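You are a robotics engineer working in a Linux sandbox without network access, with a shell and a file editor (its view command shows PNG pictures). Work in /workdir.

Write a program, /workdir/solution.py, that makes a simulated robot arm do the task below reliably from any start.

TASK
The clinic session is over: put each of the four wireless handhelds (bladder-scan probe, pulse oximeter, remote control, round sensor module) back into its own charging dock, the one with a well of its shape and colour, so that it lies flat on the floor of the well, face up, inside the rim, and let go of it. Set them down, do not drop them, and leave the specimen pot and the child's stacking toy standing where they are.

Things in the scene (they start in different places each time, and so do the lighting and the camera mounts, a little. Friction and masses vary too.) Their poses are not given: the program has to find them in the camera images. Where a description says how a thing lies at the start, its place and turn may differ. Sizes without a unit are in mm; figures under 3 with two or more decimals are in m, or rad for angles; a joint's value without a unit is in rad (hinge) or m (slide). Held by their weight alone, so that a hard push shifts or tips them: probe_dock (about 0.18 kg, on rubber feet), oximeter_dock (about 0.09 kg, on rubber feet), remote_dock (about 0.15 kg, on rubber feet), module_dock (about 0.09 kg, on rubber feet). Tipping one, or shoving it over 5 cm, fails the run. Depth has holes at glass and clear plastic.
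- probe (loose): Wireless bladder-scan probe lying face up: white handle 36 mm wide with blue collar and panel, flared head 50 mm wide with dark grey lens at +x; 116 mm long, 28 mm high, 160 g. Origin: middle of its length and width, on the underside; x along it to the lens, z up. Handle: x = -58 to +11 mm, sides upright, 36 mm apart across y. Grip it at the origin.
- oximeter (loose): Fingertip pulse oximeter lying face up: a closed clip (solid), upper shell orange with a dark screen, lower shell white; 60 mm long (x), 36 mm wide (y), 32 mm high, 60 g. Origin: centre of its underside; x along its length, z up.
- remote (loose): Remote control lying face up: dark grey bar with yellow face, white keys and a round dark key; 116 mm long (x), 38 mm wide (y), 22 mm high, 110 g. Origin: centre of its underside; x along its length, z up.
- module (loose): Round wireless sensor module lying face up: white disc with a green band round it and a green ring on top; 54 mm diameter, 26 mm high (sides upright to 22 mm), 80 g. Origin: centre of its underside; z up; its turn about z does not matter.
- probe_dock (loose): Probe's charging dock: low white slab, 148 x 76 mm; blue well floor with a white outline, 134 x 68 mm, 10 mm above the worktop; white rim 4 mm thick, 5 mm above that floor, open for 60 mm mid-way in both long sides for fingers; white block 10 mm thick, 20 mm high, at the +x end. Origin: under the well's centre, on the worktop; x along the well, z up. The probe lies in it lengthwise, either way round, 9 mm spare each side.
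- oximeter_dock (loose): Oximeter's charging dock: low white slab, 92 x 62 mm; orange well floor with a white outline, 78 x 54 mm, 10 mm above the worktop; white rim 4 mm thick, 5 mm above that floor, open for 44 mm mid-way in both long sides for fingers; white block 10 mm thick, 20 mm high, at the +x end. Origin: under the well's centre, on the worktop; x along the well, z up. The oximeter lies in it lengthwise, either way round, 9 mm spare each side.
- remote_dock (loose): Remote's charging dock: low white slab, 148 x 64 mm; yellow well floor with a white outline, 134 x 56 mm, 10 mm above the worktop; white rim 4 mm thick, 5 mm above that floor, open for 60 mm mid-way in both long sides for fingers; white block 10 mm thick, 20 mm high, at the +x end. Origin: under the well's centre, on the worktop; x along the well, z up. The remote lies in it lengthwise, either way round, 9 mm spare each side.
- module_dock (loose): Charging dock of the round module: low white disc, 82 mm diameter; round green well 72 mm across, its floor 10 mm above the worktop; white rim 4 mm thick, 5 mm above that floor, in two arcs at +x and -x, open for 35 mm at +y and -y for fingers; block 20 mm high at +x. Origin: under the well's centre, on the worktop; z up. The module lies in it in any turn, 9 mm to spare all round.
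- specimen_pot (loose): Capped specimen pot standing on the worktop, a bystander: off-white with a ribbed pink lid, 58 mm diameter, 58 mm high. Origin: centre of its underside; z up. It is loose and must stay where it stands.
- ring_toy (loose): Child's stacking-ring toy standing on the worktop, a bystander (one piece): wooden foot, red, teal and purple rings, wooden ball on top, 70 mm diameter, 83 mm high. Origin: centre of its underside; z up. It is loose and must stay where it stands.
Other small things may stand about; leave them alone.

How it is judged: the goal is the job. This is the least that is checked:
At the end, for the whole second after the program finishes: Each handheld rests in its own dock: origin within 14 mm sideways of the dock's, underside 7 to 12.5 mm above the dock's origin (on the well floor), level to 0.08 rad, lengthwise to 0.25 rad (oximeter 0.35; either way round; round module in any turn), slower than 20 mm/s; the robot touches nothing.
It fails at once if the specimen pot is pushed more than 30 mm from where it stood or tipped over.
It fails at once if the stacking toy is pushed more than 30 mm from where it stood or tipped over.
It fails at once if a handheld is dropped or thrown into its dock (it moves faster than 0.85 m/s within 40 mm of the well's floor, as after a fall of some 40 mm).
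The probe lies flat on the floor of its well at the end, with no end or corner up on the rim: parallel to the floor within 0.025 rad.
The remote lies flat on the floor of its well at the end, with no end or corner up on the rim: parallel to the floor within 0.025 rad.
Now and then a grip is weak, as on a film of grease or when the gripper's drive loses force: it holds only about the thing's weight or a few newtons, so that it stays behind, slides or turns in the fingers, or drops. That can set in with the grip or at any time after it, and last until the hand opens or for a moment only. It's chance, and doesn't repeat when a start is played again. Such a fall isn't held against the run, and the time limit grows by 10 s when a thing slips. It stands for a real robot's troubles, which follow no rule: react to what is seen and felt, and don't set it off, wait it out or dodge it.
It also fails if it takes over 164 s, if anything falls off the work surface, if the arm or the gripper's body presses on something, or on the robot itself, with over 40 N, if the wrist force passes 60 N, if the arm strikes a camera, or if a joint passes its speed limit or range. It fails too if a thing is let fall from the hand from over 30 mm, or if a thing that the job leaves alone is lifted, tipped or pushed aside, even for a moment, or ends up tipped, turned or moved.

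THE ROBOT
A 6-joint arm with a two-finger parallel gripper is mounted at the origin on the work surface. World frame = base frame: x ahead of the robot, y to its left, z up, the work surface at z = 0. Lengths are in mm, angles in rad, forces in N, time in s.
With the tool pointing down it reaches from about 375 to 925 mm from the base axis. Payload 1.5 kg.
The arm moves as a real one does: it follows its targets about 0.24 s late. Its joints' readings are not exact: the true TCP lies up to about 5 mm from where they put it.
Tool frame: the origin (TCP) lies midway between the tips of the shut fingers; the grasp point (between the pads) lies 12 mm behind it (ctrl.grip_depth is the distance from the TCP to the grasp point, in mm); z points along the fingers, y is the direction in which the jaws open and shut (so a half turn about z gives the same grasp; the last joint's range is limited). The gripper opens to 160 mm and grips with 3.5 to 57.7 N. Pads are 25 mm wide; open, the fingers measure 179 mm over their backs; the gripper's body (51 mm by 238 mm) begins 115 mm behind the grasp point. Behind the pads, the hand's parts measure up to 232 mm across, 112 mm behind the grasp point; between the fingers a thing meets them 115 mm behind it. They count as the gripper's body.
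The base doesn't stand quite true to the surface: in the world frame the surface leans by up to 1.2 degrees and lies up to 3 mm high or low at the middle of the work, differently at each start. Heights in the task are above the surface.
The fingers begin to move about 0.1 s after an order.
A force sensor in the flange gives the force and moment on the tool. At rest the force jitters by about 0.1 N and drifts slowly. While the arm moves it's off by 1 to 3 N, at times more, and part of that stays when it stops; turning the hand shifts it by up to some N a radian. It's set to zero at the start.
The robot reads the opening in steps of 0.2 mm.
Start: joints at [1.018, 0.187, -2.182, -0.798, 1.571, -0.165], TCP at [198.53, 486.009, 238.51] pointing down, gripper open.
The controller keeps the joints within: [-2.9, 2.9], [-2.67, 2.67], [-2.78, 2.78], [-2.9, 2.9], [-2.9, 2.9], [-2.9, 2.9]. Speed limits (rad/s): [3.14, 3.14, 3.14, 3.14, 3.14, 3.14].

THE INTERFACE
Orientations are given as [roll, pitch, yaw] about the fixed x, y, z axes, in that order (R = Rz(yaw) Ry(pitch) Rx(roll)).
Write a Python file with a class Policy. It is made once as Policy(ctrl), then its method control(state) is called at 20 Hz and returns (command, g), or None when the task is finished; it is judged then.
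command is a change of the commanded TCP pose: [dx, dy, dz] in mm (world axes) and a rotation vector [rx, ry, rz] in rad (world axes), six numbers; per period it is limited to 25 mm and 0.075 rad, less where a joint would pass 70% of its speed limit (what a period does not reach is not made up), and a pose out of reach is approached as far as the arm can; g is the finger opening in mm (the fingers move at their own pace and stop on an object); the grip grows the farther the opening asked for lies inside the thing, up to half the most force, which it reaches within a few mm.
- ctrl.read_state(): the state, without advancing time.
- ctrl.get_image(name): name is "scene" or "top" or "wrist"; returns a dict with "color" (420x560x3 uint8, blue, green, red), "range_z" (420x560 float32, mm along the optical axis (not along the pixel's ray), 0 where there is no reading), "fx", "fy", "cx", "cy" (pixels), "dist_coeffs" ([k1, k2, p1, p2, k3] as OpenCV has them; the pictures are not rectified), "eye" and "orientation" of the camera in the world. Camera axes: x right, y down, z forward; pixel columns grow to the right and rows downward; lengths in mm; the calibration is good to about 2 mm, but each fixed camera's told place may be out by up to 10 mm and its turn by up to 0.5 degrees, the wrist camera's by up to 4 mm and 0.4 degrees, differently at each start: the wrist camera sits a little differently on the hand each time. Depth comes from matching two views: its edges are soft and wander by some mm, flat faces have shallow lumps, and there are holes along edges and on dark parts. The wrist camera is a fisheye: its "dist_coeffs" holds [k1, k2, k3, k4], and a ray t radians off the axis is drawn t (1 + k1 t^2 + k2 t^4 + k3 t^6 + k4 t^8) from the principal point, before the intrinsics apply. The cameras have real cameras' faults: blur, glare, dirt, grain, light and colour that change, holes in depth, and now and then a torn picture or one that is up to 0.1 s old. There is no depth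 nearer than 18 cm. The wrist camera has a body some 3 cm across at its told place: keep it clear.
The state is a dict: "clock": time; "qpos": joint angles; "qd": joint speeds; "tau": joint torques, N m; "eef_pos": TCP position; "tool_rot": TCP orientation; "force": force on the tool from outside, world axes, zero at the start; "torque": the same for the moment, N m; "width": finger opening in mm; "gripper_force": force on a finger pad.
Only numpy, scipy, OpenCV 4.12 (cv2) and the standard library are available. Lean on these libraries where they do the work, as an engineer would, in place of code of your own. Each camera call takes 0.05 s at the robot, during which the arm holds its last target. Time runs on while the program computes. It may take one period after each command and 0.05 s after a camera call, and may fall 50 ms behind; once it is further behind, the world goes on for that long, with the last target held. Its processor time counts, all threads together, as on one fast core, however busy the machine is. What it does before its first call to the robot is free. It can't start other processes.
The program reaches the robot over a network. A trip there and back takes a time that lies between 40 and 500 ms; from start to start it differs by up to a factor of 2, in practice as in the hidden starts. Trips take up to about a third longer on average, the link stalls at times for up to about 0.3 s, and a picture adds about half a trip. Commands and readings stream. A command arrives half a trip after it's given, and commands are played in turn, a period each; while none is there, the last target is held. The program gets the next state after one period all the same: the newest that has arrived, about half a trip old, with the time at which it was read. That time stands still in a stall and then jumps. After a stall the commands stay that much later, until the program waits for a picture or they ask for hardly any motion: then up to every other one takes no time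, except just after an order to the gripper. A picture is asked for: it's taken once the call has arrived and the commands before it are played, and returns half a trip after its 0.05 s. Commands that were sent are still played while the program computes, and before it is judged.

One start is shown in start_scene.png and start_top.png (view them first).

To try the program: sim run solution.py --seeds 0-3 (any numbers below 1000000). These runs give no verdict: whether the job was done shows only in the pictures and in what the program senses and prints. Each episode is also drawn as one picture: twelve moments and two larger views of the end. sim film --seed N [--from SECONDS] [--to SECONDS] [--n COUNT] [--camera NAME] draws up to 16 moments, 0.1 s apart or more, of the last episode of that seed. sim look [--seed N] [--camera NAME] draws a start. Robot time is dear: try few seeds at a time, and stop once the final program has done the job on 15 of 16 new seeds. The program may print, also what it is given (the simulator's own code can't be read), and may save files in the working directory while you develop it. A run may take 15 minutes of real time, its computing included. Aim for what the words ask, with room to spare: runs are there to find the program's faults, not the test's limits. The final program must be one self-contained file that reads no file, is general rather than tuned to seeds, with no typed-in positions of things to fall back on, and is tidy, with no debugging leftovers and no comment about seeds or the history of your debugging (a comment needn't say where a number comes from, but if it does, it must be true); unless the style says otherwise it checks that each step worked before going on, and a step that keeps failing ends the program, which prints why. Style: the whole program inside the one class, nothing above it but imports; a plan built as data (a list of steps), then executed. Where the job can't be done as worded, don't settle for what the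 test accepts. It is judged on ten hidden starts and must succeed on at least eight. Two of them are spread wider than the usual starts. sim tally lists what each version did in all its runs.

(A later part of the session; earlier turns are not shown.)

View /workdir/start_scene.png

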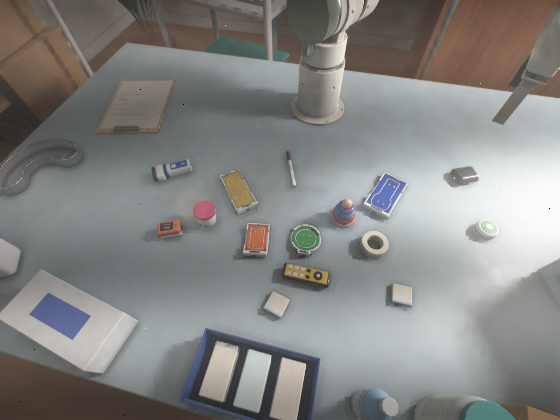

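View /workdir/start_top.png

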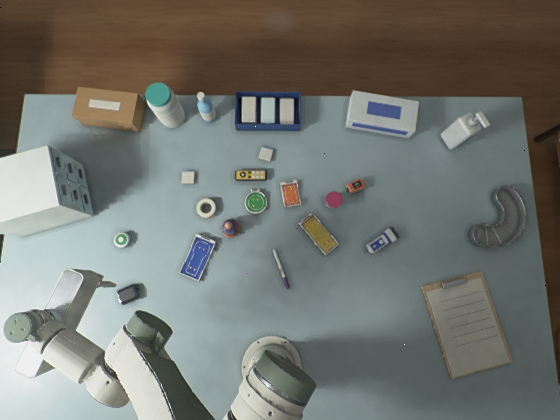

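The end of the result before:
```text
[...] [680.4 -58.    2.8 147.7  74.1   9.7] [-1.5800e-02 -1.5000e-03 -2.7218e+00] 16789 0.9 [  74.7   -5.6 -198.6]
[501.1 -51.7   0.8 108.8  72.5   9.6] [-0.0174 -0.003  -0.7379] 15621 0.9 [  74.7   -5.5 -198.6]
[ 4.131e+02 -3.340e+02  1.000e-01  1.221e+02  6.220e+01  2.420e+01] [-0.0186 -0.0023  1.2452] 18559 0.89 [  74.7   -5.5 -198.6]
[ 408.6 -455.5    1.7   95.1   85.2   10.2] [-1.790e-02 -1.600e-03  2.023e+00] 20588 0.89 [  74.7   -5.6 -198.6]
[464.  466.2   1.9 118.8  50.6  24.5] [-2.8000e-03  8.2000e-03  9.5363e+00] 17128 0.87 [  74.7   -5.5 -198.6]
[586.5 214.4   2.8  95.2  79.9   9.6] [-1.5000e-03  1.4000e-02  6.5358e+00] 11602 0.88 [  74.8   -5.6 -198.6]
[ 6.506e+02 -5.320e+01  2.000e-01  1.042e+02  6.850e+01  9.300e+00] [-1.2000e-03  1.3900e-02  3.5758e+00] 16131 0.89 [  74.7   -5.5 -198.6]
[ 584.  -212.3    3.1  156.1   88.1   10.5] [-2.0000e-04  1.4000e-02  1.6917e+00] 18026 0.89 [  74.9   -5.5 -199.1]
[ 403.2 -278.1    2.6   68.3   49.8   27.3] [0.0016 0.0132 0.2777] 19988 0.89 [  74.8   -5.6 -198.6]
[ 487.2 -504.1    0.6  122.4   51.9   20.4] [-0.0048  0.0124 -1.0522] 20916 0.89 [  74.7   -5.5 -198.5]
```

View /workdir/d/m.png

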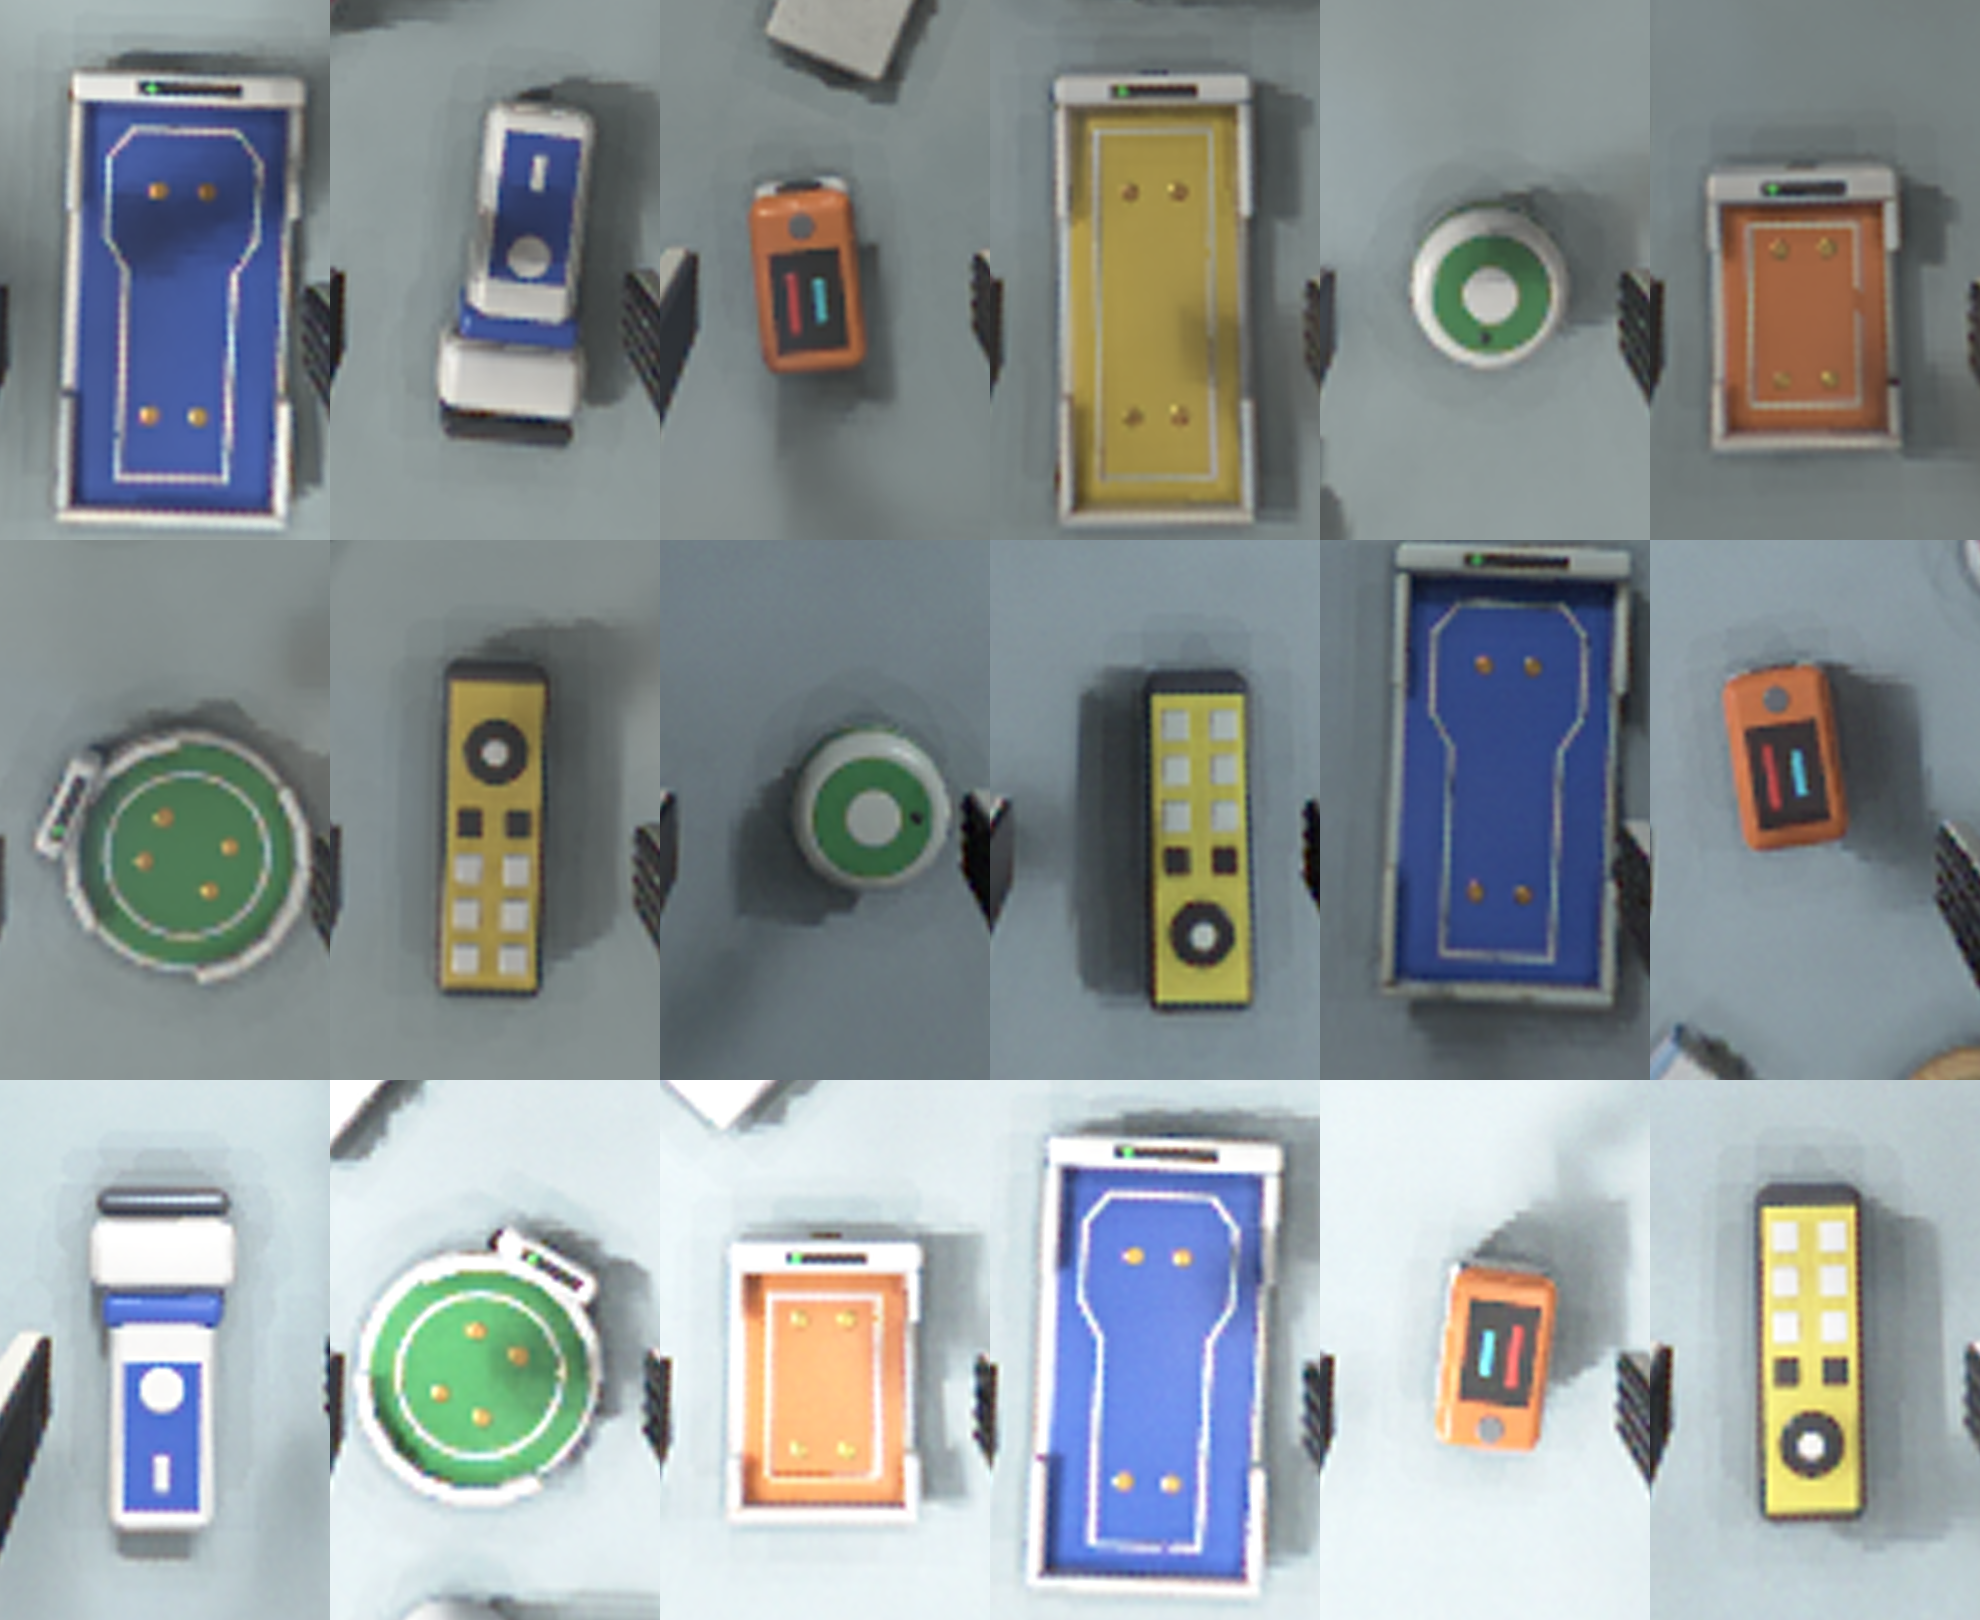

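```bash
cd /workdir; cat > solution.py <<'E'
from types import SimpleNamespace

import cv2
import numpy as np
from scipy import ndimage
from scipy.optimize import least_squares
from scipy.spatial.transform import Rotation


class Policy:
    """Puts four handhelds into their charging docks.

    The fixed cameras give rough places and a map of what stands about. The wrist
    camera then measures the dock, the handheld and the handheld in the fingers by
    fitting painted models of their faces, so that its mounting error cancels.
    Steps are generators that yield one command a period. Units: mm, rad, N, s.
    """

    class StepFailed(Exception):
        """A step did not have the result that it should have."""

    PERIOD = 0.05
    TRIES = 5               # failures of one step that end the program
    TRAVEL_HEIGHT = 115.0   # fingertips above the worktop with an empty hand
    TIP_HEIGHT = 6.0        # fingertips above the underside of a gripped thing
    WELL_FLOOR = 10.0
    REACH = (395.0, 740.0)  # ring about the base in which a thing is carried
    GOOD_MATCH = 0.72       # correlation of a model with a picture

    # size: length, width, height; colour: of the face and the well; gap: in the rim
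    HANDHELDS = {
        "probe": dict(size=(116, 50, 28), grip=36, colour="blue", gap=60),
        "oximeter": dict(size=(60, 36, 32), grip=36, colour="orange", gap=44),
        "remote": dict(size=(116, 38, 22), grip=38, colour="yellow", gap=60),
        "module": dict(size=(54, 54, 26), grip=54, colour="green", gap=35),
    }
    BGR = dict(table=(150, 150, 138), white=(198, 197, 194), grey=(120, 120, 120),
               dark=(55, 52, 50), blue=(165, 80, 52), orange=(55, 105, 185),
               yellow=(62, 165, 182), green=(70, 135, 65), gold=(70, 145, 185),
               red=(60, 55, 175), cyan=(185, 175, 70))

    def __init__(self, ctrl):
        self.ctrl = ctrl
        self.models = {}
        for name in self.HANDHELDS:
            self.models[name] = self.build_model(name, self.handheld_patches(name))
            self.models[name + "_dock"] = self.build_model(name, self.dock_patches(name))
        self.rays = {}

    # ------------------------------------------------------------------ models

    @staticmethod
    def box(x, y, length, width):
        return np.array([(1, 1), (-1, 1), (-1, -1), (1, -1)]) * (length / 2, width / 2) + (x, y)

    @staticmethod
    def arc(x, y, radius, start=0.0, stop=2 * np.pi):
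        turn = np.linspace(start, stop, 48)
        return np.c_[x + radius * np.cos(turn), y + radius * np.sin(turn)]

    def handheld_patches(self, name):
        """A handheld from above: (outline, height, colour), painted in this order."""
        box, arc = self.box, self.arc
        if name == "probe":
            return [(box(-23, 0, 68, 34), 28, "white"), (box(-26, 0, 50, 25), 28, "blue"),
                    (arc(-10.5, 0, 7.3), 28, "white"), (box(-38, 0, 12, 4), 28, "white"),
                    (box(16.5, 0, 11, 38), 27, "blue"), (box(34.5, 0, 25, 46), 27, "white"),
                    (box(52, 0, 10, 42), 23, "dark")]
        if name == "oximeter":
            return [(box(0, 0, 57, 34), 32, "orange"), (box(-4.5, 0, 33, 24), 32, "dark"),
                    (arc(20, 0, 4.5), 32, "grey"), (box(-5, 4.5, 20, 3.5), 32, "red"),
                    (box(-5, -4.5, 14, 3.5), 32, "cyan")]
        if name == "remote":
            keys = [(box(x, y, size, size), 22, colour) for y in (-8, 8) for x, size, colour in
                    ((3.5, 8, "dark"), (-11.5, 9.5, "white"), (-26.5, 9.5, "white"),
                     (-41.5, 9.5, "white"))]
            return [(box(0, 0, 113, 36), 22, "dark"), (box(0, 0, 104, 31), 22, "yellow"),
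                    (arc(28, 0, 11), 22, "dark"), (arc(28, 0, 4), 22, "white")] + keys
        return [(arc(0, 0, 25.5), 26, "white"), (arc(0, 0, 20), 26, "green"),
                (arc(0, 0, 9), 26, "white")]

    def dock_patches(self, name):
        """A dock from above, in the same form; a fourth entry makes a patch a line."""
        box, arc, spec = self.box, self.arc, self.HANDHELDS[name]
        length, width, _ = spec["size"]
        floor, end, side = self.WELL_FLOOR, length / 2 + 9, width / 2 + 9
        if name == "module":
            span = np.arccos(spec["gap"] / 2 / end)
            patches = [(arc(0, 0, end + 4), floor, "white"),
                       (arc(0, 0, end), floor, spec["colour"]),
                       (arc(0, 0, length / 2), floor, "white", 1.4)]
            patches += [(arc(0, 0, end + 2, mid - span, mid + span), floor + 5, "white", 4)
                        for mid in (0, np.pi)]
            return patches + [(box(end + 7, 0, 10, 36), 20, "white"),
                              (box(end + 7, 0, 4, 24), 20, "dark")]
        half = [(length / 2, width / 2), (-length / 2, width / 2)]
        if name == "probe":
            half = [(58, 17), (47, 25), (24, 25), (11, 18), (-58, 18)]
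        outline = np.array(half + [(x, -y) for x, y in half[::-1]] + half[:1])
        patches = [(box(0, 0, 2 * end + 8, 2 * side + 8), floor + 5, "white"),
                   (box(0, 0, spec["gap"], 2 * side + 8), floor, "white"),
                   (box(0, 0, 2 * end, 2 * side), floor, spec["colour"]),
                   (outline, floor, "white", 1.4),
                   (box(end + 5, 0, 10, 2 * side + 8), 20, "white"),
                   (box(end + 5, 0, 4, 29), 20, "dark")]
        return patches + [(arc(x, y, 2.5), floor, "gold")
                          for x, y in box(0, 0, 2 * (0.28 * 2 * end), 16)]

    def build_model(self, name, patches):
        """Paints the patches and samples them every 2 mm, blurred as a camera sees them."""
        fine, step = 4, 2
        half = step * np.ceil(np.abs(np.vstack([p[0] for p in patches])).max(0) / step + 1)
        shape = tuple((2 * half[::-1] * fine + 1).astype(int))
        paint = np.full(shape + (3,), self.BGR["table"], np.float32)
        height = np.zeros(shape, np.float32)
        for outline, z, colour, *line in patches:
            pixels = [np.round((outline + half) * fine).astype(np.int32)]
            for canvas, value in ((paint, self.BGR[colour]), (height, z)):
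                if line:
                    cv2.polylines(canvas, pixels, False, value, int(line[0] * fine))
                else:
                    cv2.fillPoly(canvas, pixels, value)
        every = np.s_[::fine * step, ::fine * step]
        looks = self.features(cv2.GaussianBlur(paint, None, 1.3 * fine)[every])
        z = height[every]
        inside = ndimage.minimum_filter(height, 2 * fine + 1)[every] > 0
        face = float(np.median(z[inside]))
        flat = ndimage.binary_erosion(np.abs(z - face) < 1.5, iterations=2)
        rows, cols = np.indices(z.shape)
        points = np.dstack([cols * step - half[0], rows * step - half[1], z])
        tint = self.features(np.float32(self.BGR[self.HANDHELDS[name]["colour"]]))[1:]
        return SimpleNamespace(
            looks=looks, inside=inside.astype(np.uint8), half=half, step=step, face=face,
            points=points[inside], values=self.normalised(looks[inside]), flat=points[flat],
            tint=tint - self.features(np.float32(self.BGR["table"]))[1:])

    # ------------------------------------------------------------------ vision

    @staticmethod
    def features(bgr):
        """Brightness and two colour contrasts, as logarithms: light only shifts them."""
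        mix = np.float32([(0.25, 0, 1), (0.25, -1, -0.5), (0.25, 1, -0.5)])
        return np.log(bgr.astype(np.float32) + 20) @ mix

    @staticmethod
    def normalised(values):
        values = values - values.mean(0)
        return values / (np.sqrt((values ** 2).sum(1).mean()) + 1e-6)

    def make_view(self, camera, image):
        """A picture with its camera model and the world point behind each pixel."""
        matrix = np.array([(image["fx"], 0, image["cx"]), (0, image["fy"], image["cy"]),
                           (0, 0, 1)])
        lens, depth = np.asarray(image["dist_coeffs"], float), image["range_z"]
        if camera not in self.rays:
            undistort = cv2.fisheye.undistortPoints if camera == "wrist" else cv2.undistortPoints
            pixels = np.indices(depth.shape, float)[::-1].reshape(2, -1).T.reshape(-1, 1, 2)
            rays = undistort(np.ascontiguousarray(pixels), matrix, lens)
            self.rays[camera] = np.dstack([rays.reshape(depth.shape + (2,)),
                                           np.ones(depth.shape)]).astype(np.float32)
        pose = self.pose(image["eye"], Rotation.from_euler("xyz", image["orientation"]))
        cloud = self.apply(pose.astype(np.float32), self.rays[camera] * depth[..., None])
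        cloud[depth <= 0] = np.nan
        return SimpleNamespace(camera=camera, matrix=matrix, lens=lens, pose=pose, cloud=cloud,
                               looks=self.features(cv2.GaussianBlur(image["color"], None, 0.5)))

    def project(self, view, points):
        """Pixels (column, row) at which world points are drawn."""
        local = self.apply(np.linalg.inv(view.pose), points.reshape(-1, 3))
        if view.camera == "wrist":
            rays = local[None, :, :2] / np.maximum(local[None, :, 2:], 1.0)
            pixels = cv2.fisheye.distortPoints(rays, view.matrix, view.lens)
        else:
            pixels = cv2.projectPoints(local, np.zeros(3), np.zeros(3), view.matrix, view.lens)[0]
        return pixels.reshape(points.shape[:-1] + (2,))

    def fit_worktop(self, view, centre, radius):
        """The plane z = a x + b y + c of the worktop about a place, or None."""
        points = view.cloud[::2, ::2].reshape(-1, 3).astype(float)
        points = points[(np.linalg.norm(points[:, :2] - centre[:2], axis=1) < radius)
                        & (np.abs(points[:, 2]) < 45)]
        if len(points) < 200:
            return None
        terms = np.c_[points[:, :2], np.ones(len(points))]
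        error = points[:, 2] - np.median(points[:, 2])
        for band in (12, 6, 4, 2.5, 2.5):
            near = np.abs(error) < band
            plane = np.linalg.lstsq(terms[near], points[near, 2], rcond=None)[0]
            error = points[:, 2] - terms @ plane
        return plane

    @staticmethod
    def heights(points, plane):
        return points[..., 2] - points[..., :2] @ plane[:2] - plane[2]

    def search(self, view, model, guess, radius, turns):
        """Best (correlation, pose) of a model slid and turned in the plane of a guess."""
        spare = model.step * np.ceil(radius / model.step)
        reach = model.step * np.ceil((np.hypot(*model.half) + spare) / model.step)
        ticks = np.arange(-reach, reach + 1, model.step)
        x, y = np.meshgrid(ticks, ticks)
        grid = self.apply(guess, np.dstack([x, y, np.full_like(x, model.face)]))
        flat = cv2.remap(view.looks, self.project(view, grid).astype(np.float32), None,
                         cv2.INTER_LINEAR, borderMode=cv2.BORDER_REPLICATE)
        half = (model.half + spare) / model.step
        best = (-1.0, guess)
        for turn in turns:
            spin = Rotation.from_euler("z", turn)
            axes = spin.as_matrix()[:2, :2]
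            window = cv2.warpAffine(flat, np.c_[axes, reach / model.step - axes @ half],
                                    tuple((2 * half + 1).astype(int)),
                                    flags=cv2.INTER_LINEAR | cv2.WARP_INVERSE_MAP)
            scores = cv2.matchTemplate(window, model.looks, cv2.TM_CCOEFF_NORMED,
                                       mask=model.inside)
            _, score, _, at = cv2.minMaxLoc(np.nan_to_num(scores, posinf=0, neginf=0))
            if score > best[0]:
                shift = np.r_[np.array(at) * model.step - spare, 0]
                best = (score, guess @ self.pose(spin.apply(shift), spin))
        return best

    def refine(self, view, model, guess, free):
        """(correlation, pose) after fitting colour and depth over the freedoms named in
        free: x, y, z shift along the model's axes; X, Y, Z turn about them."""
        index = ["xyzXYZ".index(letter) for letter in free]
        pivot = self.pose((0, 0, model.face))
        cols, rows = np.round(self.project(view, self.apply(guess, model.flat))).astype(int).T
        sensed = view.cloud[rows.clip(0, len(view.cloud) - 1),
                            cols.clip(0, view.cloud.shape[1] - 1)]
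        sensed = sensed[np.isfinite(sensed[:, 0])]

        def pose_of(values):
            change = np.zeros(6)
            change[index] = values
            step = self.pose(change[:3], Rotation.from_rotvec(change[3:] / 40))
            return guess @ pivot @ step @ np.linalg.inv(pivot)

        def seen(pose):
            at = self.project(view, self.apply(pose, model.points)).T[::-1]
            return self.normalised(np.stack(
                [ndimage.map_coordinates(view.looks[..., c], at, float, 1, "nearest")
                 for c in range(3)], axis=1))

        def errors(values):
            pose = pose_of(values)
            above = self.apply(np.linalg.inv(pose), sensed)[:, 2] - model.face
            return np.r_[(seen(pose) - model.values).ravel(), 0.5 * np.tanh(above / 4)]

        result = least_squares(errors, np.zeros(len(index)), loss="soft_l1", f_scale=0.3,
                               x_scale=3.0, ftol=1e-4, max_nfev=20)
        pose = pose_of(result.x)
        return float((seen(pose) * model.values).sum(1).mean()), pose

    def spot(self, view, plane, name):
        """Best (correlation, pose) of a thing anywhere on the worktop in one view."""
        model = self.models[name]
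        height = self.heights(view.cloud, plane)
        radius = np.linalg.norm(view.cloud[..., :2], axis=2)
        about = (radius > 250) & (radius < 900) & (view.cloud[..., 0] > 0)
        tint = view.looks[..., 1:] - np.median(view.looks[about & (np.abs(height) < 4)], 0)[1:]
        along = tint @ model.tint / np.linalg.norm(model.tint)
        coloured = ((along > 0.25 * np.linalg.norm(model.tint))
                    & (along > 0.85 * np.linalg.norm(tint, axis=2))
                    & about & (height > model.face - 9) & (height < model.face + self.rise(name)))
        labels, count = ndimage.label(ndimage.binary_dilation(coloured, iterations=2))
        areas = np.bincount(labels[coloured], minlength=count + 1)
        best = (-1.0, None)
        for label in np.argsort(-areas)[:4]:
            if areas[label] < 10:
                break
            blob = coloured & (labels == label)
            guess = self.on_worktop(plane, view.cloud[blob].mean(0), 0.0)
            guess[2, 3] += max(0.0, np.median(height[blob]) - model.face)
            found = self.search(view, model, guess, 26, self.turns(name))
            best = max(best, found, key=lambda match: match[0])
        return best

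    @staticmethod
    def rise(name):
        return 5 if name.endswith("_dock") else 30

    @staticmethod
    def turns(name):
        return [0.0] if name == "module" else np.arange(30) * 2 * np.pi / 30

    # ---------------------------------------------------------------- geometry

    @staticmethod
    def pose(position=(0, 0, 0), rotation=None):
        pose = np.eye(4)
        pose[:3, 3] = position
        if rotation is not None:
            pose[:3, :3] = rotation.as_matrix()
        return pose

    @staticmethod
    def apply(pose, points):
        return points @ pose[:3, :3].T + pose[:3, 3]

    @staticmethod
    def yaw(pose):
        return np.arctan2(pose[1, 0], pose[0, 0])

    def on_worktop(self, plane, place, yaw):
        """The pose of a thing that lies flat on the worktop."""
        lean = Rotation.from_rotvec((plane[1], -plane[0], 0))
        return self.pose((place[0], place[1], place[:2] @ plane[:2] + plane[2]),
                         lean * Rotation.from_euler("z", yaw))
E
cat > t1.py <<'E'
import pickle,glob,time,numpy as np,cv2
from solution import *
cv2.setNumThreads(1)
np.set_printoptions(precision=2,suppress=True,linewidth=200)
for f in sorted(glob.glob('d/c_*.pkl')):
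    P=Policy(None);out,log=pickle.load(open(f,'rb'));print(f);found={}
    for tag,n,im,st,p in out[:2]:
        t=time.process_time();v=P.make_view(n,im);pl=P.fit_worktop(v,np.array([450,0]),450)
        for k in P.models:
            s,T=P.spot(v,pl,k)
            s2,T2=P.refine(v,P.models[k],T,'xyZ')
            print(n,k,round(s,2),round(s2,2),T2[:3,3],round(P.yaw(T2),2))
            if n=='top':found[k]=T2
        print(time.process_time()-t)
    for tag,n,im,st,p in out[3:]:
        if n!='wrist':continue
        k=min(found,key=lambda k:np.linalg.norm(found[k][:2,3]-p[:2]))
        if np.linalg.norm(found[k][:2,3]-p[:2])>30:continue
        t=time.process_time();v=P.make_view(n,im);pl=P.fit_worktop(v,p,180);m=P.models[k]
        s,T=P.search(v,m,P.on_worktop(pl,found[k][:3,3],0),30,P.turns(k))
        s2,T2=P.refine(v,m,T,'xyZ')
        s3,T3=P.refine(v,m,T2,'xyzXYZ');t=time.process_time()-t
        v.cloud[:]=np.nan
        s4,T4=P.refine(v,m,T2,'xyzXYZ')
        D=lambda T:np.r_[(np.linalg.inv(T2)@T)[:3,3],Rotation.from_matrix((np.linalg.inv(T2)@T)[:3,:3]).as_rotvec()[:2]]
        print(tag[0],k.ljust(14),np.array([s,s2,s3]),T2[:3,3],round(P.yaw(T2),3),D(T3),D(T4),round(t,2))
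E
OMP_NUM_THREADS=1 OPENBLAS_NUM_THREADS=1 python3 t1.py
```

```text
d/c_82400.pkl
top probe 0.86 0.89 [373.3  244.96   3.76] 2.55
top probe_dock 0.69 0.84 [485.47 432.8    7.83] -0.5
top oximeter 0.72 0.73 [657.6  231.26   5.56] 1.27
top oximeter_dock 0.84 0.86 [ 457.11 -140.22   -1.04] 0.44
top remote 0.73 0.77 [ 352.84 -319.23   -5.27] -0.65
top remote_dock 0.67 0.83 [529.23   1.53   1.03] 0.31
top module 0.86 0.87 [ 661.29 -102.93    1.11] 0.01
top module_dock 0.75 0.76 [ 513.01 -305.7    -3.77] 0.62
5.099687878
scene probe 0.79 0.85 [360.23 248.5   -1.3 ] 2.56
scene probe_dock 0.64 0.85 [471.31 436.17   3.33] -0.5
scene oximeter 0.79 0.82 [644.11 235.58  -0.71] 1.23
scene oximeter_dock 0.8 0.82 [ 443.53 -135.19   -8.88] -2.7
scene remote 0.69 0.71 [ 339.96 -312.84  -13.22] -0.64
scene remote_dock 0.65 0.85 [514.64   5.96  -5.64] -2.83
scene module 0.93 0.93 [646.9  -97.44  -7.23] -0.02
scene module_dock 0.76 0.75 [ 499.08 -299.79  -12.42] -2.94
4.737644487000001
hi probe_dock     [0.6  0.94 0.94] [475.82 428.08   6.64] -0.518 [ 0.08  0.07  0.31  0.01 -0.  ] [-0.23 -0.03 -0.9   0.01  0.01] 0.41
lo probe_dock     [0.57 0.9  0.9 ] [475.75 428.42   6.31] -0.517 [ 0.08  0.02  0.3  -0.   -0.  ] [ 0.01 -0.06 -0.05 -0.01 -0.  ] 0.38
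hi probe          [0.87 0.89 0.92] [364.34 240.78   2.81] 2.542 [-1.4  -1.05 -0.27 -0.04  0.06] [-1.02 -0.2  -2.94 -0.02  0.07] 0.29
lo probe          [0.8  0.84 0.88] [364.34 241.08   2.2 ] 2.545 [-1.19  0.02 -0.2  -0.01  0.05] [-1.19  0.28 -1.52 -0.    0.07] 0.31
hi oximeter       [0.93 0.95 0.95] [650.62 223.74   4.55] 1.232 [ 0.57 -1.69  0.28 -0.05 -0.02] [-5.12 -2.16 -9.08 -0.08  0.07] 0.2
lo oximeter       [0.92 0.95 0.95] [650.39 223.86   4.27] 1.235 [ 0.31 -1.37  0.28 -0.04 -0.01] [-4.86 -0.18 -7.18 -0.02  0.07] 0.2
hi remote_dock    [0.7  0.91 0.91] [519.11  -5.5    0.31] 0.292 [ 0.1   0.03  0.23  0.   -0.  ] [-0.36 -0.28 -1.67 -0.02  0.01] 0.33
lo remote_dock    [0.66 0.91 0.91] [518.97  -5.14  -0.16] 0.294 [ 0.09  0.04  0.28  0.   -0.  ] [-0.29 -0.07 -0.89 -0.    0.01] 0.37
hi module         [0.93 0.94 0.94] [ 649.09 -108.58   -0.16] 0.018 [ 0.81  0.13  0.74  0.01 -0.02] [-3.14  0.93 -5.73  0.04  0.06] 0.06
lo module         [0.88 0.89 0.89] [ 649.17 -108.38   -0.46] 0.027 [ 0.73  0.02  0.62  0.   -0.02] [-1.84 -0.36 -3.75 -0.01  0.02] 0.06
hi oximeter_dock  [0.9  0.92 0.92] [ 446.61 -147.32   -2.09] 0.428 [-0.01 -0.1   0.04 -0.01  0.  ] [-2.22 -0.39 -5.78 -0.03  0.05] 0.29
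lo oximeter_dock  [0.89 0.9  0.9 ] [ 446.57 -147.36   -2.71] 0.426 [ 0.26 -0.01  0.35 -0.   -0.01] [-0.46 -0.13 -1.43 -0.01 -0.  ] 0.3
hi module_dock    [0.77 0.77 0.77] [ 500.12 -309.99   -3.51] 1.873 [ 0.12 -0.12  0.47 -0.   -0.02] [ 0.54 -0.08  0.48  0.   -0.08] 0.31
lo module_dock    [0.78 0.77 0.78] [ 500.07 -309.83   -3.99] 1.887 [ 0.1  -0.09  0.46  0.01 -0.03] [ 0.37 -0.06  0.43  0.01 -0.07] 0.21
hi remote         [0.88 0.92 0.93] [ 340.27 -322.98   -4.88] -0.659 [ 0.59  0.72  0.62  0.03 -0.03] [-2.05 -0.19 -6.36  0.01  0.01] 0.18
lo remote         [0.88 0.93 0.94] [ 340.24 -322.73   -5.5 ] -0.663 [ 0.64  0.66  0.6   0.03 -0.03] [-1.09 -0.01 -3.44  0.01 -0.  ] 0.18
d/c_93010.pkl
top probe 0.9 0.91 [ 415.77 -330.92   -0.47] 0.19
top probe_dock 0.79 0.85 [434.26 142.41   2.64] -0.38
top oximeter 0.72 0.72 [634.35 151.8   -1.68] -1.04
top oximeter_dock 0.78 0.82 [501.16 -49.99  -0.4 ] 0.77
top remote 0.62 0.75 [489.18 444.21   2.94] -1.8
top remote_dock 0.68 0.77 [682.7  -53.46  -3.74] -0.35
top module 0.86 0.87 [269.48 335.05   7.25] -0.01
top module_dock 0.76 0.77 [ 408.83 -452.5    -0.62] -0.61
4.367213297999999
scene probe 0.9 0.94 [ 427.18 -347.55   -6.59] 0.19
scene probe_dock 0.8 0.85 [443.96 128.29  -5.14] -0.38
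scene oximeter 0.88 0.91 [646.57 137.78  -8.54] -1.0
scene oximeter_dock 0.8 0.83 [511.97 -65.11  -6.52] 0.77
scene remote 0.68 0.83 [498.95 431.23  -4.97] -1.78
scene remote_dock 0.73 0.86 [694.38 -68.56  -9.62] -0.35
scene module 0.89 0.89 [278.6  321.72  -1.78] -0.06
scene module_dock 0.77 0.78 [ 418.64 -469.6    -7.04] -0.78
4.521804182
hi module         [0.92 0.93 0.93] [276.95 321.47   2.29] 0.009 [ 0.45  0.31  0.95  0.   -0.01] [ 0.43 -1.5  -1.5  -0.04 -0.02] 0.07
lo module         [0.92 0.93 0.93] [276.9  321.45   2.14] -0.012 [ 0.32  0.41  0.96  0.   -0.01] [ 0.43 -0.18  0.15 -0.01 -0.02] 0.04
hi remote         [0.72 0.93 0.93] [497.79 427.58  -0.35] -1.798 [-0.57 -0.52  1.17 -0.02  0.01] [-1.32 -0.93  2.33 -0.04  0.03] 0.28
lo remote         [0.68 0.91 0.91] [497.82 427.59  -0.29] -1.795 [-0.68 -0.58  0.96 -0.02  0.02] [-0.14 -0.58 -0.76 -0.03  0.02] 0.28
hi probe_dock     [0.84 0.89 0.89] [443.82 129.36  -0.05] -0.393 [ 0.11  0.03  0.66 -0.    0.  ] [ 0.63  0.54  3.48  0.04 -0.03] 0.39
lo probe_dock     [0.83 0.88 0.88] [443.7  129.46  -0.18] -0.394 [ 0.12 -0.05  0.68 -0.01  0.  ] [ 0.47  0.14  2.5  -0.01 -0.02] 0.39
hi oximeter       [0.9  0.94 0.94] [648.18 137.48  -2.52] -1.025 [-0.42 -2.33  0.57 -0.07  0.02] [-5.04 -7.5   0.71 -0.24  0.17] 0.22
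lo oximeter       [0.9  0.94 0.94] [648.11 137.42  -2.41] -1.036 [-0.28 -1.43  0.52 -0.04  0.01] [-3.28 -5.53 -0.38 -0.18  0.1 ] 0.21
hi remote_dock    [0.74 0.86 0.86] [692.44 -69.32  -3.07] -0.371 [ 0.13 -0.01  0.63 -0.01  0.  ] [ 0.25 -0.12  1.04 -0.02  0.  ] 0.36
lo remote_dock    [0.71 0.85 0.86] [692.54 -69.51  -2.92] -0.368 [ 0.02 -0.01  0.77 -0.01  0.  ] [ 0.33  0.18  2.88 -0.01 -0.02] 0.27
hi oximeter_dock  [0.78 0.88 0.88] [507.58 -68.17  -0.67] 0.753 [ 0.06  0.07  0.23  0.01 -0.  ] [-1.14 -0.52 -3.05 -0.03  0.03] 0.19
lo oximeter_dock  [0.79 0.9  0.9 ] [507.41 -68.27  -0.78] 0.751 [-0.11 -0.04  0.42 -0.01  0.01] [-0.57 -0.27 -0.72 -0.02  0.03] 0.2
hi probe          [0.9  0.93 0.93] [ 420.33 -348.46    1.22] 0.181 [-0.17  0.42 -0.03  0.02  0.01] [-4.58 -0.62 -8.03 -0.    0.12] 0.19
lo probe          [0.9  0.92 0.92] [ 420.61 -348.58    1.12] 0.178 [-0.28  0.1   0.09  0.    0.01] [-4.38 -1.11 -6.89 -0.02  0.1 ] 0.23
hi module_dock    [0.79 0.8  0.81] [ 415.2  -469.18    1.83] 1.465 [ 0.07 -0.01  0.87  0.02 -0.02] [-0.16 -0.67  4.52 -0.   -0.02] 0.27
lo module_dock    [0.76 0.77 0.79] [ 415.37 -469.1     1.91] 0.831 [-0.01  0.05  0.85  0.03  0.  ] [ 0.23 -0.56  3.78  0.02 -0.02] 0.27
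d/c_94846.pkl
top probe 0.83 0.86 [466.88 466.69  14.17] 1.87
top probe_dock 0.71 0.84 [ 583.29 -205.4     5.72] -0.13
top oximeter 0.8 0.83 [ 402.78 -272.63    4.81] 2.41
top oximeter_dock 0.84 0.86 [644.57 -49.79   7.03] 0.23
top remote 0.73 0.77 [ 488.6  -496.08    1.79] -2.49
top remote_dock 0.62 0.7 [615.52  80.42   9.22] 0.76
top module 0.85 0.86 [406.   222.18  11.18] -0.01
top module_dock 0.76 0.77 [582.69 220.83  10.69] 2.72
4.3609539989999995
scene probe 0.79 0.85 [456.19 463.55  21.  ] 1.88
scene probe_dock 0.67 0.87 [ 573.72 -207.35    8.82] -0.13
scene oximeter 0.64 0.67 [ 394.54 -274.77    8.6 ] 2.42
scene oximeter_dock 0.84 0.86 [634.81 -51.35  11.44] 0.23
scene remote 0.73 0.75 [ 479.46 -498.08    4.16] -2.49
scene remote_dock 0.71 0.86 [605.46  78.9   13.58] 0.76
scene module 0.9 0.91 [395.91 219.65  17.75] 0.0
scene module_dock 0.81 0.8 [572.24 218.76  16.79] 0.45
4.588135946999998
hi probe          [0.91 0.93 0.93] [463.43 463.26   9.57] 1.86 [-0.   -0.13  0.01 -0.    0.  ] [-2.31  0.13 -5.05  0.01  0.04] 0.2
lo probe          [0.93 0.93 0.93] [463.54 463.67   9.53] 1.864 [-0.17  0.04 -0.02  0.    0.01] [-2.58  0.22 -4.46  0.01  0.04] 0.18
hi module_dock    [0.83 0.84 0.84] [576.69 216.73   6.65] 2.725 [ 0.01 -0.    0.61  0.01 -0.01] [-0.25 -0.14  1.8   0.03 -0.  ] 0.19
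lo module_dock    [0.78 0.79 0.8 ] [576.95 216.77   6.63] 0.632 [-0.14 -0.05  0.58 -0.    0.03] [ 0.99 -0.51  3.61 -0.04  0.01] 0.21
hi oximeter_dock  [0.88 0.88 0.89] [638.88 -54.86   3.6 ] 0.218 [-0.41  0.03  0.38 -0.    0.03] [-1.82 -0.19 -2.38 -0.01  0.08] 0.21
lo oximeter_dock  [0.9  0.9  0.91] [638.91 -55.27   3.56] 0.226 [-0.34 -0.07  0.35 -0.01  0.02] [-1.17 -0.26 -1.54 -0.02  0.04] 0.22
hi probe_dock     [0.66 0.92 0.92] [ 577.56 -210.84    1.83] -0.134 [0.04 0.03 0.49 0.   0.01] [-0.05  0.07  0.42  0.01  0.01] 0.24
lo probe_dock     [0.64 0.91 0.92] [ 577.61 -211.04    1.71] -0.136 [ 0.03  0.01  0.57 -0.01  0.01] [ 0.02 -0.09  0.79 -0.02  0.01] 0.25
hi oximeter       [0.88 0.93 0.93] [ 396.89 -278.18    0.46] 2.432 [-0.63 -2.17  0.34 -0.07  0.02] [ 2.49 -0.99 -5.89 -0.05 -0.03] 0.15
lo oximeter       [0.87 0.91 0.92] [ 396.86 -278.41    0.25] 2.436 [-0.79 -2.29  0.45 -0.07  0.02] [ 1.8  -2.   -4.24 -0.08 -0.02] 0.18
hi remote         [0.9  0.93 0.93] [ 482.65 -504.51   -1.01] -2.5 [-0.44  0.07  0.77  0.    0.01] [ 0.47  0.44 -1.67  0.02 -0.  ] 0.21
lo remote         [0.91 0.93 0.94] [ 482.91 -504.8    -1.07] -2.491 [-0.62 -0.    0.87  0.    0.02] [-0.05 -0.18 -0.76 -0.01  0.01] 0.19
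```

```bash
cd /workdir; cat > t2.py <<'E'
import pickle,glob,time,numpy as np,cv2
from solution import *
P=Policy(None);acc={k:[] for k in P.models}
for f in sorted(glob.glob('d/c_*.pkl')):
    out,log=pickle.load(open(f,'rb'));found={}
    v=P.make_view('top',out[0][2]);pl=P.fit_worktop(v,np.array([450,0]),450)
    for k in P.models: found[k]=P.spot(v,pl,k)[1]
    for tag,n,im,st,p in out[3:]:
        if n!='wrist' or tag[0]!='lo':continue
        k=min(found,key=lambda k:np.linalg.norm(found[k][:2,3]-p[:2]))
        if np.linalg.norm(found[k][:2,3]-p[:2])>30:continue
        v=P.make_view(n,im);pl=P.fit_worktop(v,p,180);m=P.models[k]
        s,T=P.search(v,m,P.on_worktop(pl,found[k][:3,3],0),30,P.turns(k))
        s2,T=P.refine(v,m,T,'xyZ')
        y,x=np.mgrid[-48:48:.25,-80:80:.25]
        o=cv2.remap(im['color'],P.project(v,P.apply(T,np.dstack([x,y,0*x+m.face]))).astype('f4'),None,cv2.INTER_CUBIC)
        pa=P.dock_patches(k[:-5]) if k.endswith('dock') else P.handheld_patches(k)
        for q in pa: cv2.polylines(o,[np.round((q[0]+(80,48))*4).astype('i4')],len(q)==3,(255,0,255),1)
        acc[k].append(o)
L=[a[0] for a in acc.values()]+[acc['module_dock'][1],acc['module_dock'][2],acc['probe'][2],acc['oximeter'][1]]
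cv2.imwrite('d/m.png',np.vstack([np.hstack(L[i:i+3]) for i in range(0,12,3)]))
E
python3 t2.py
```

View /workdir/d/m.png

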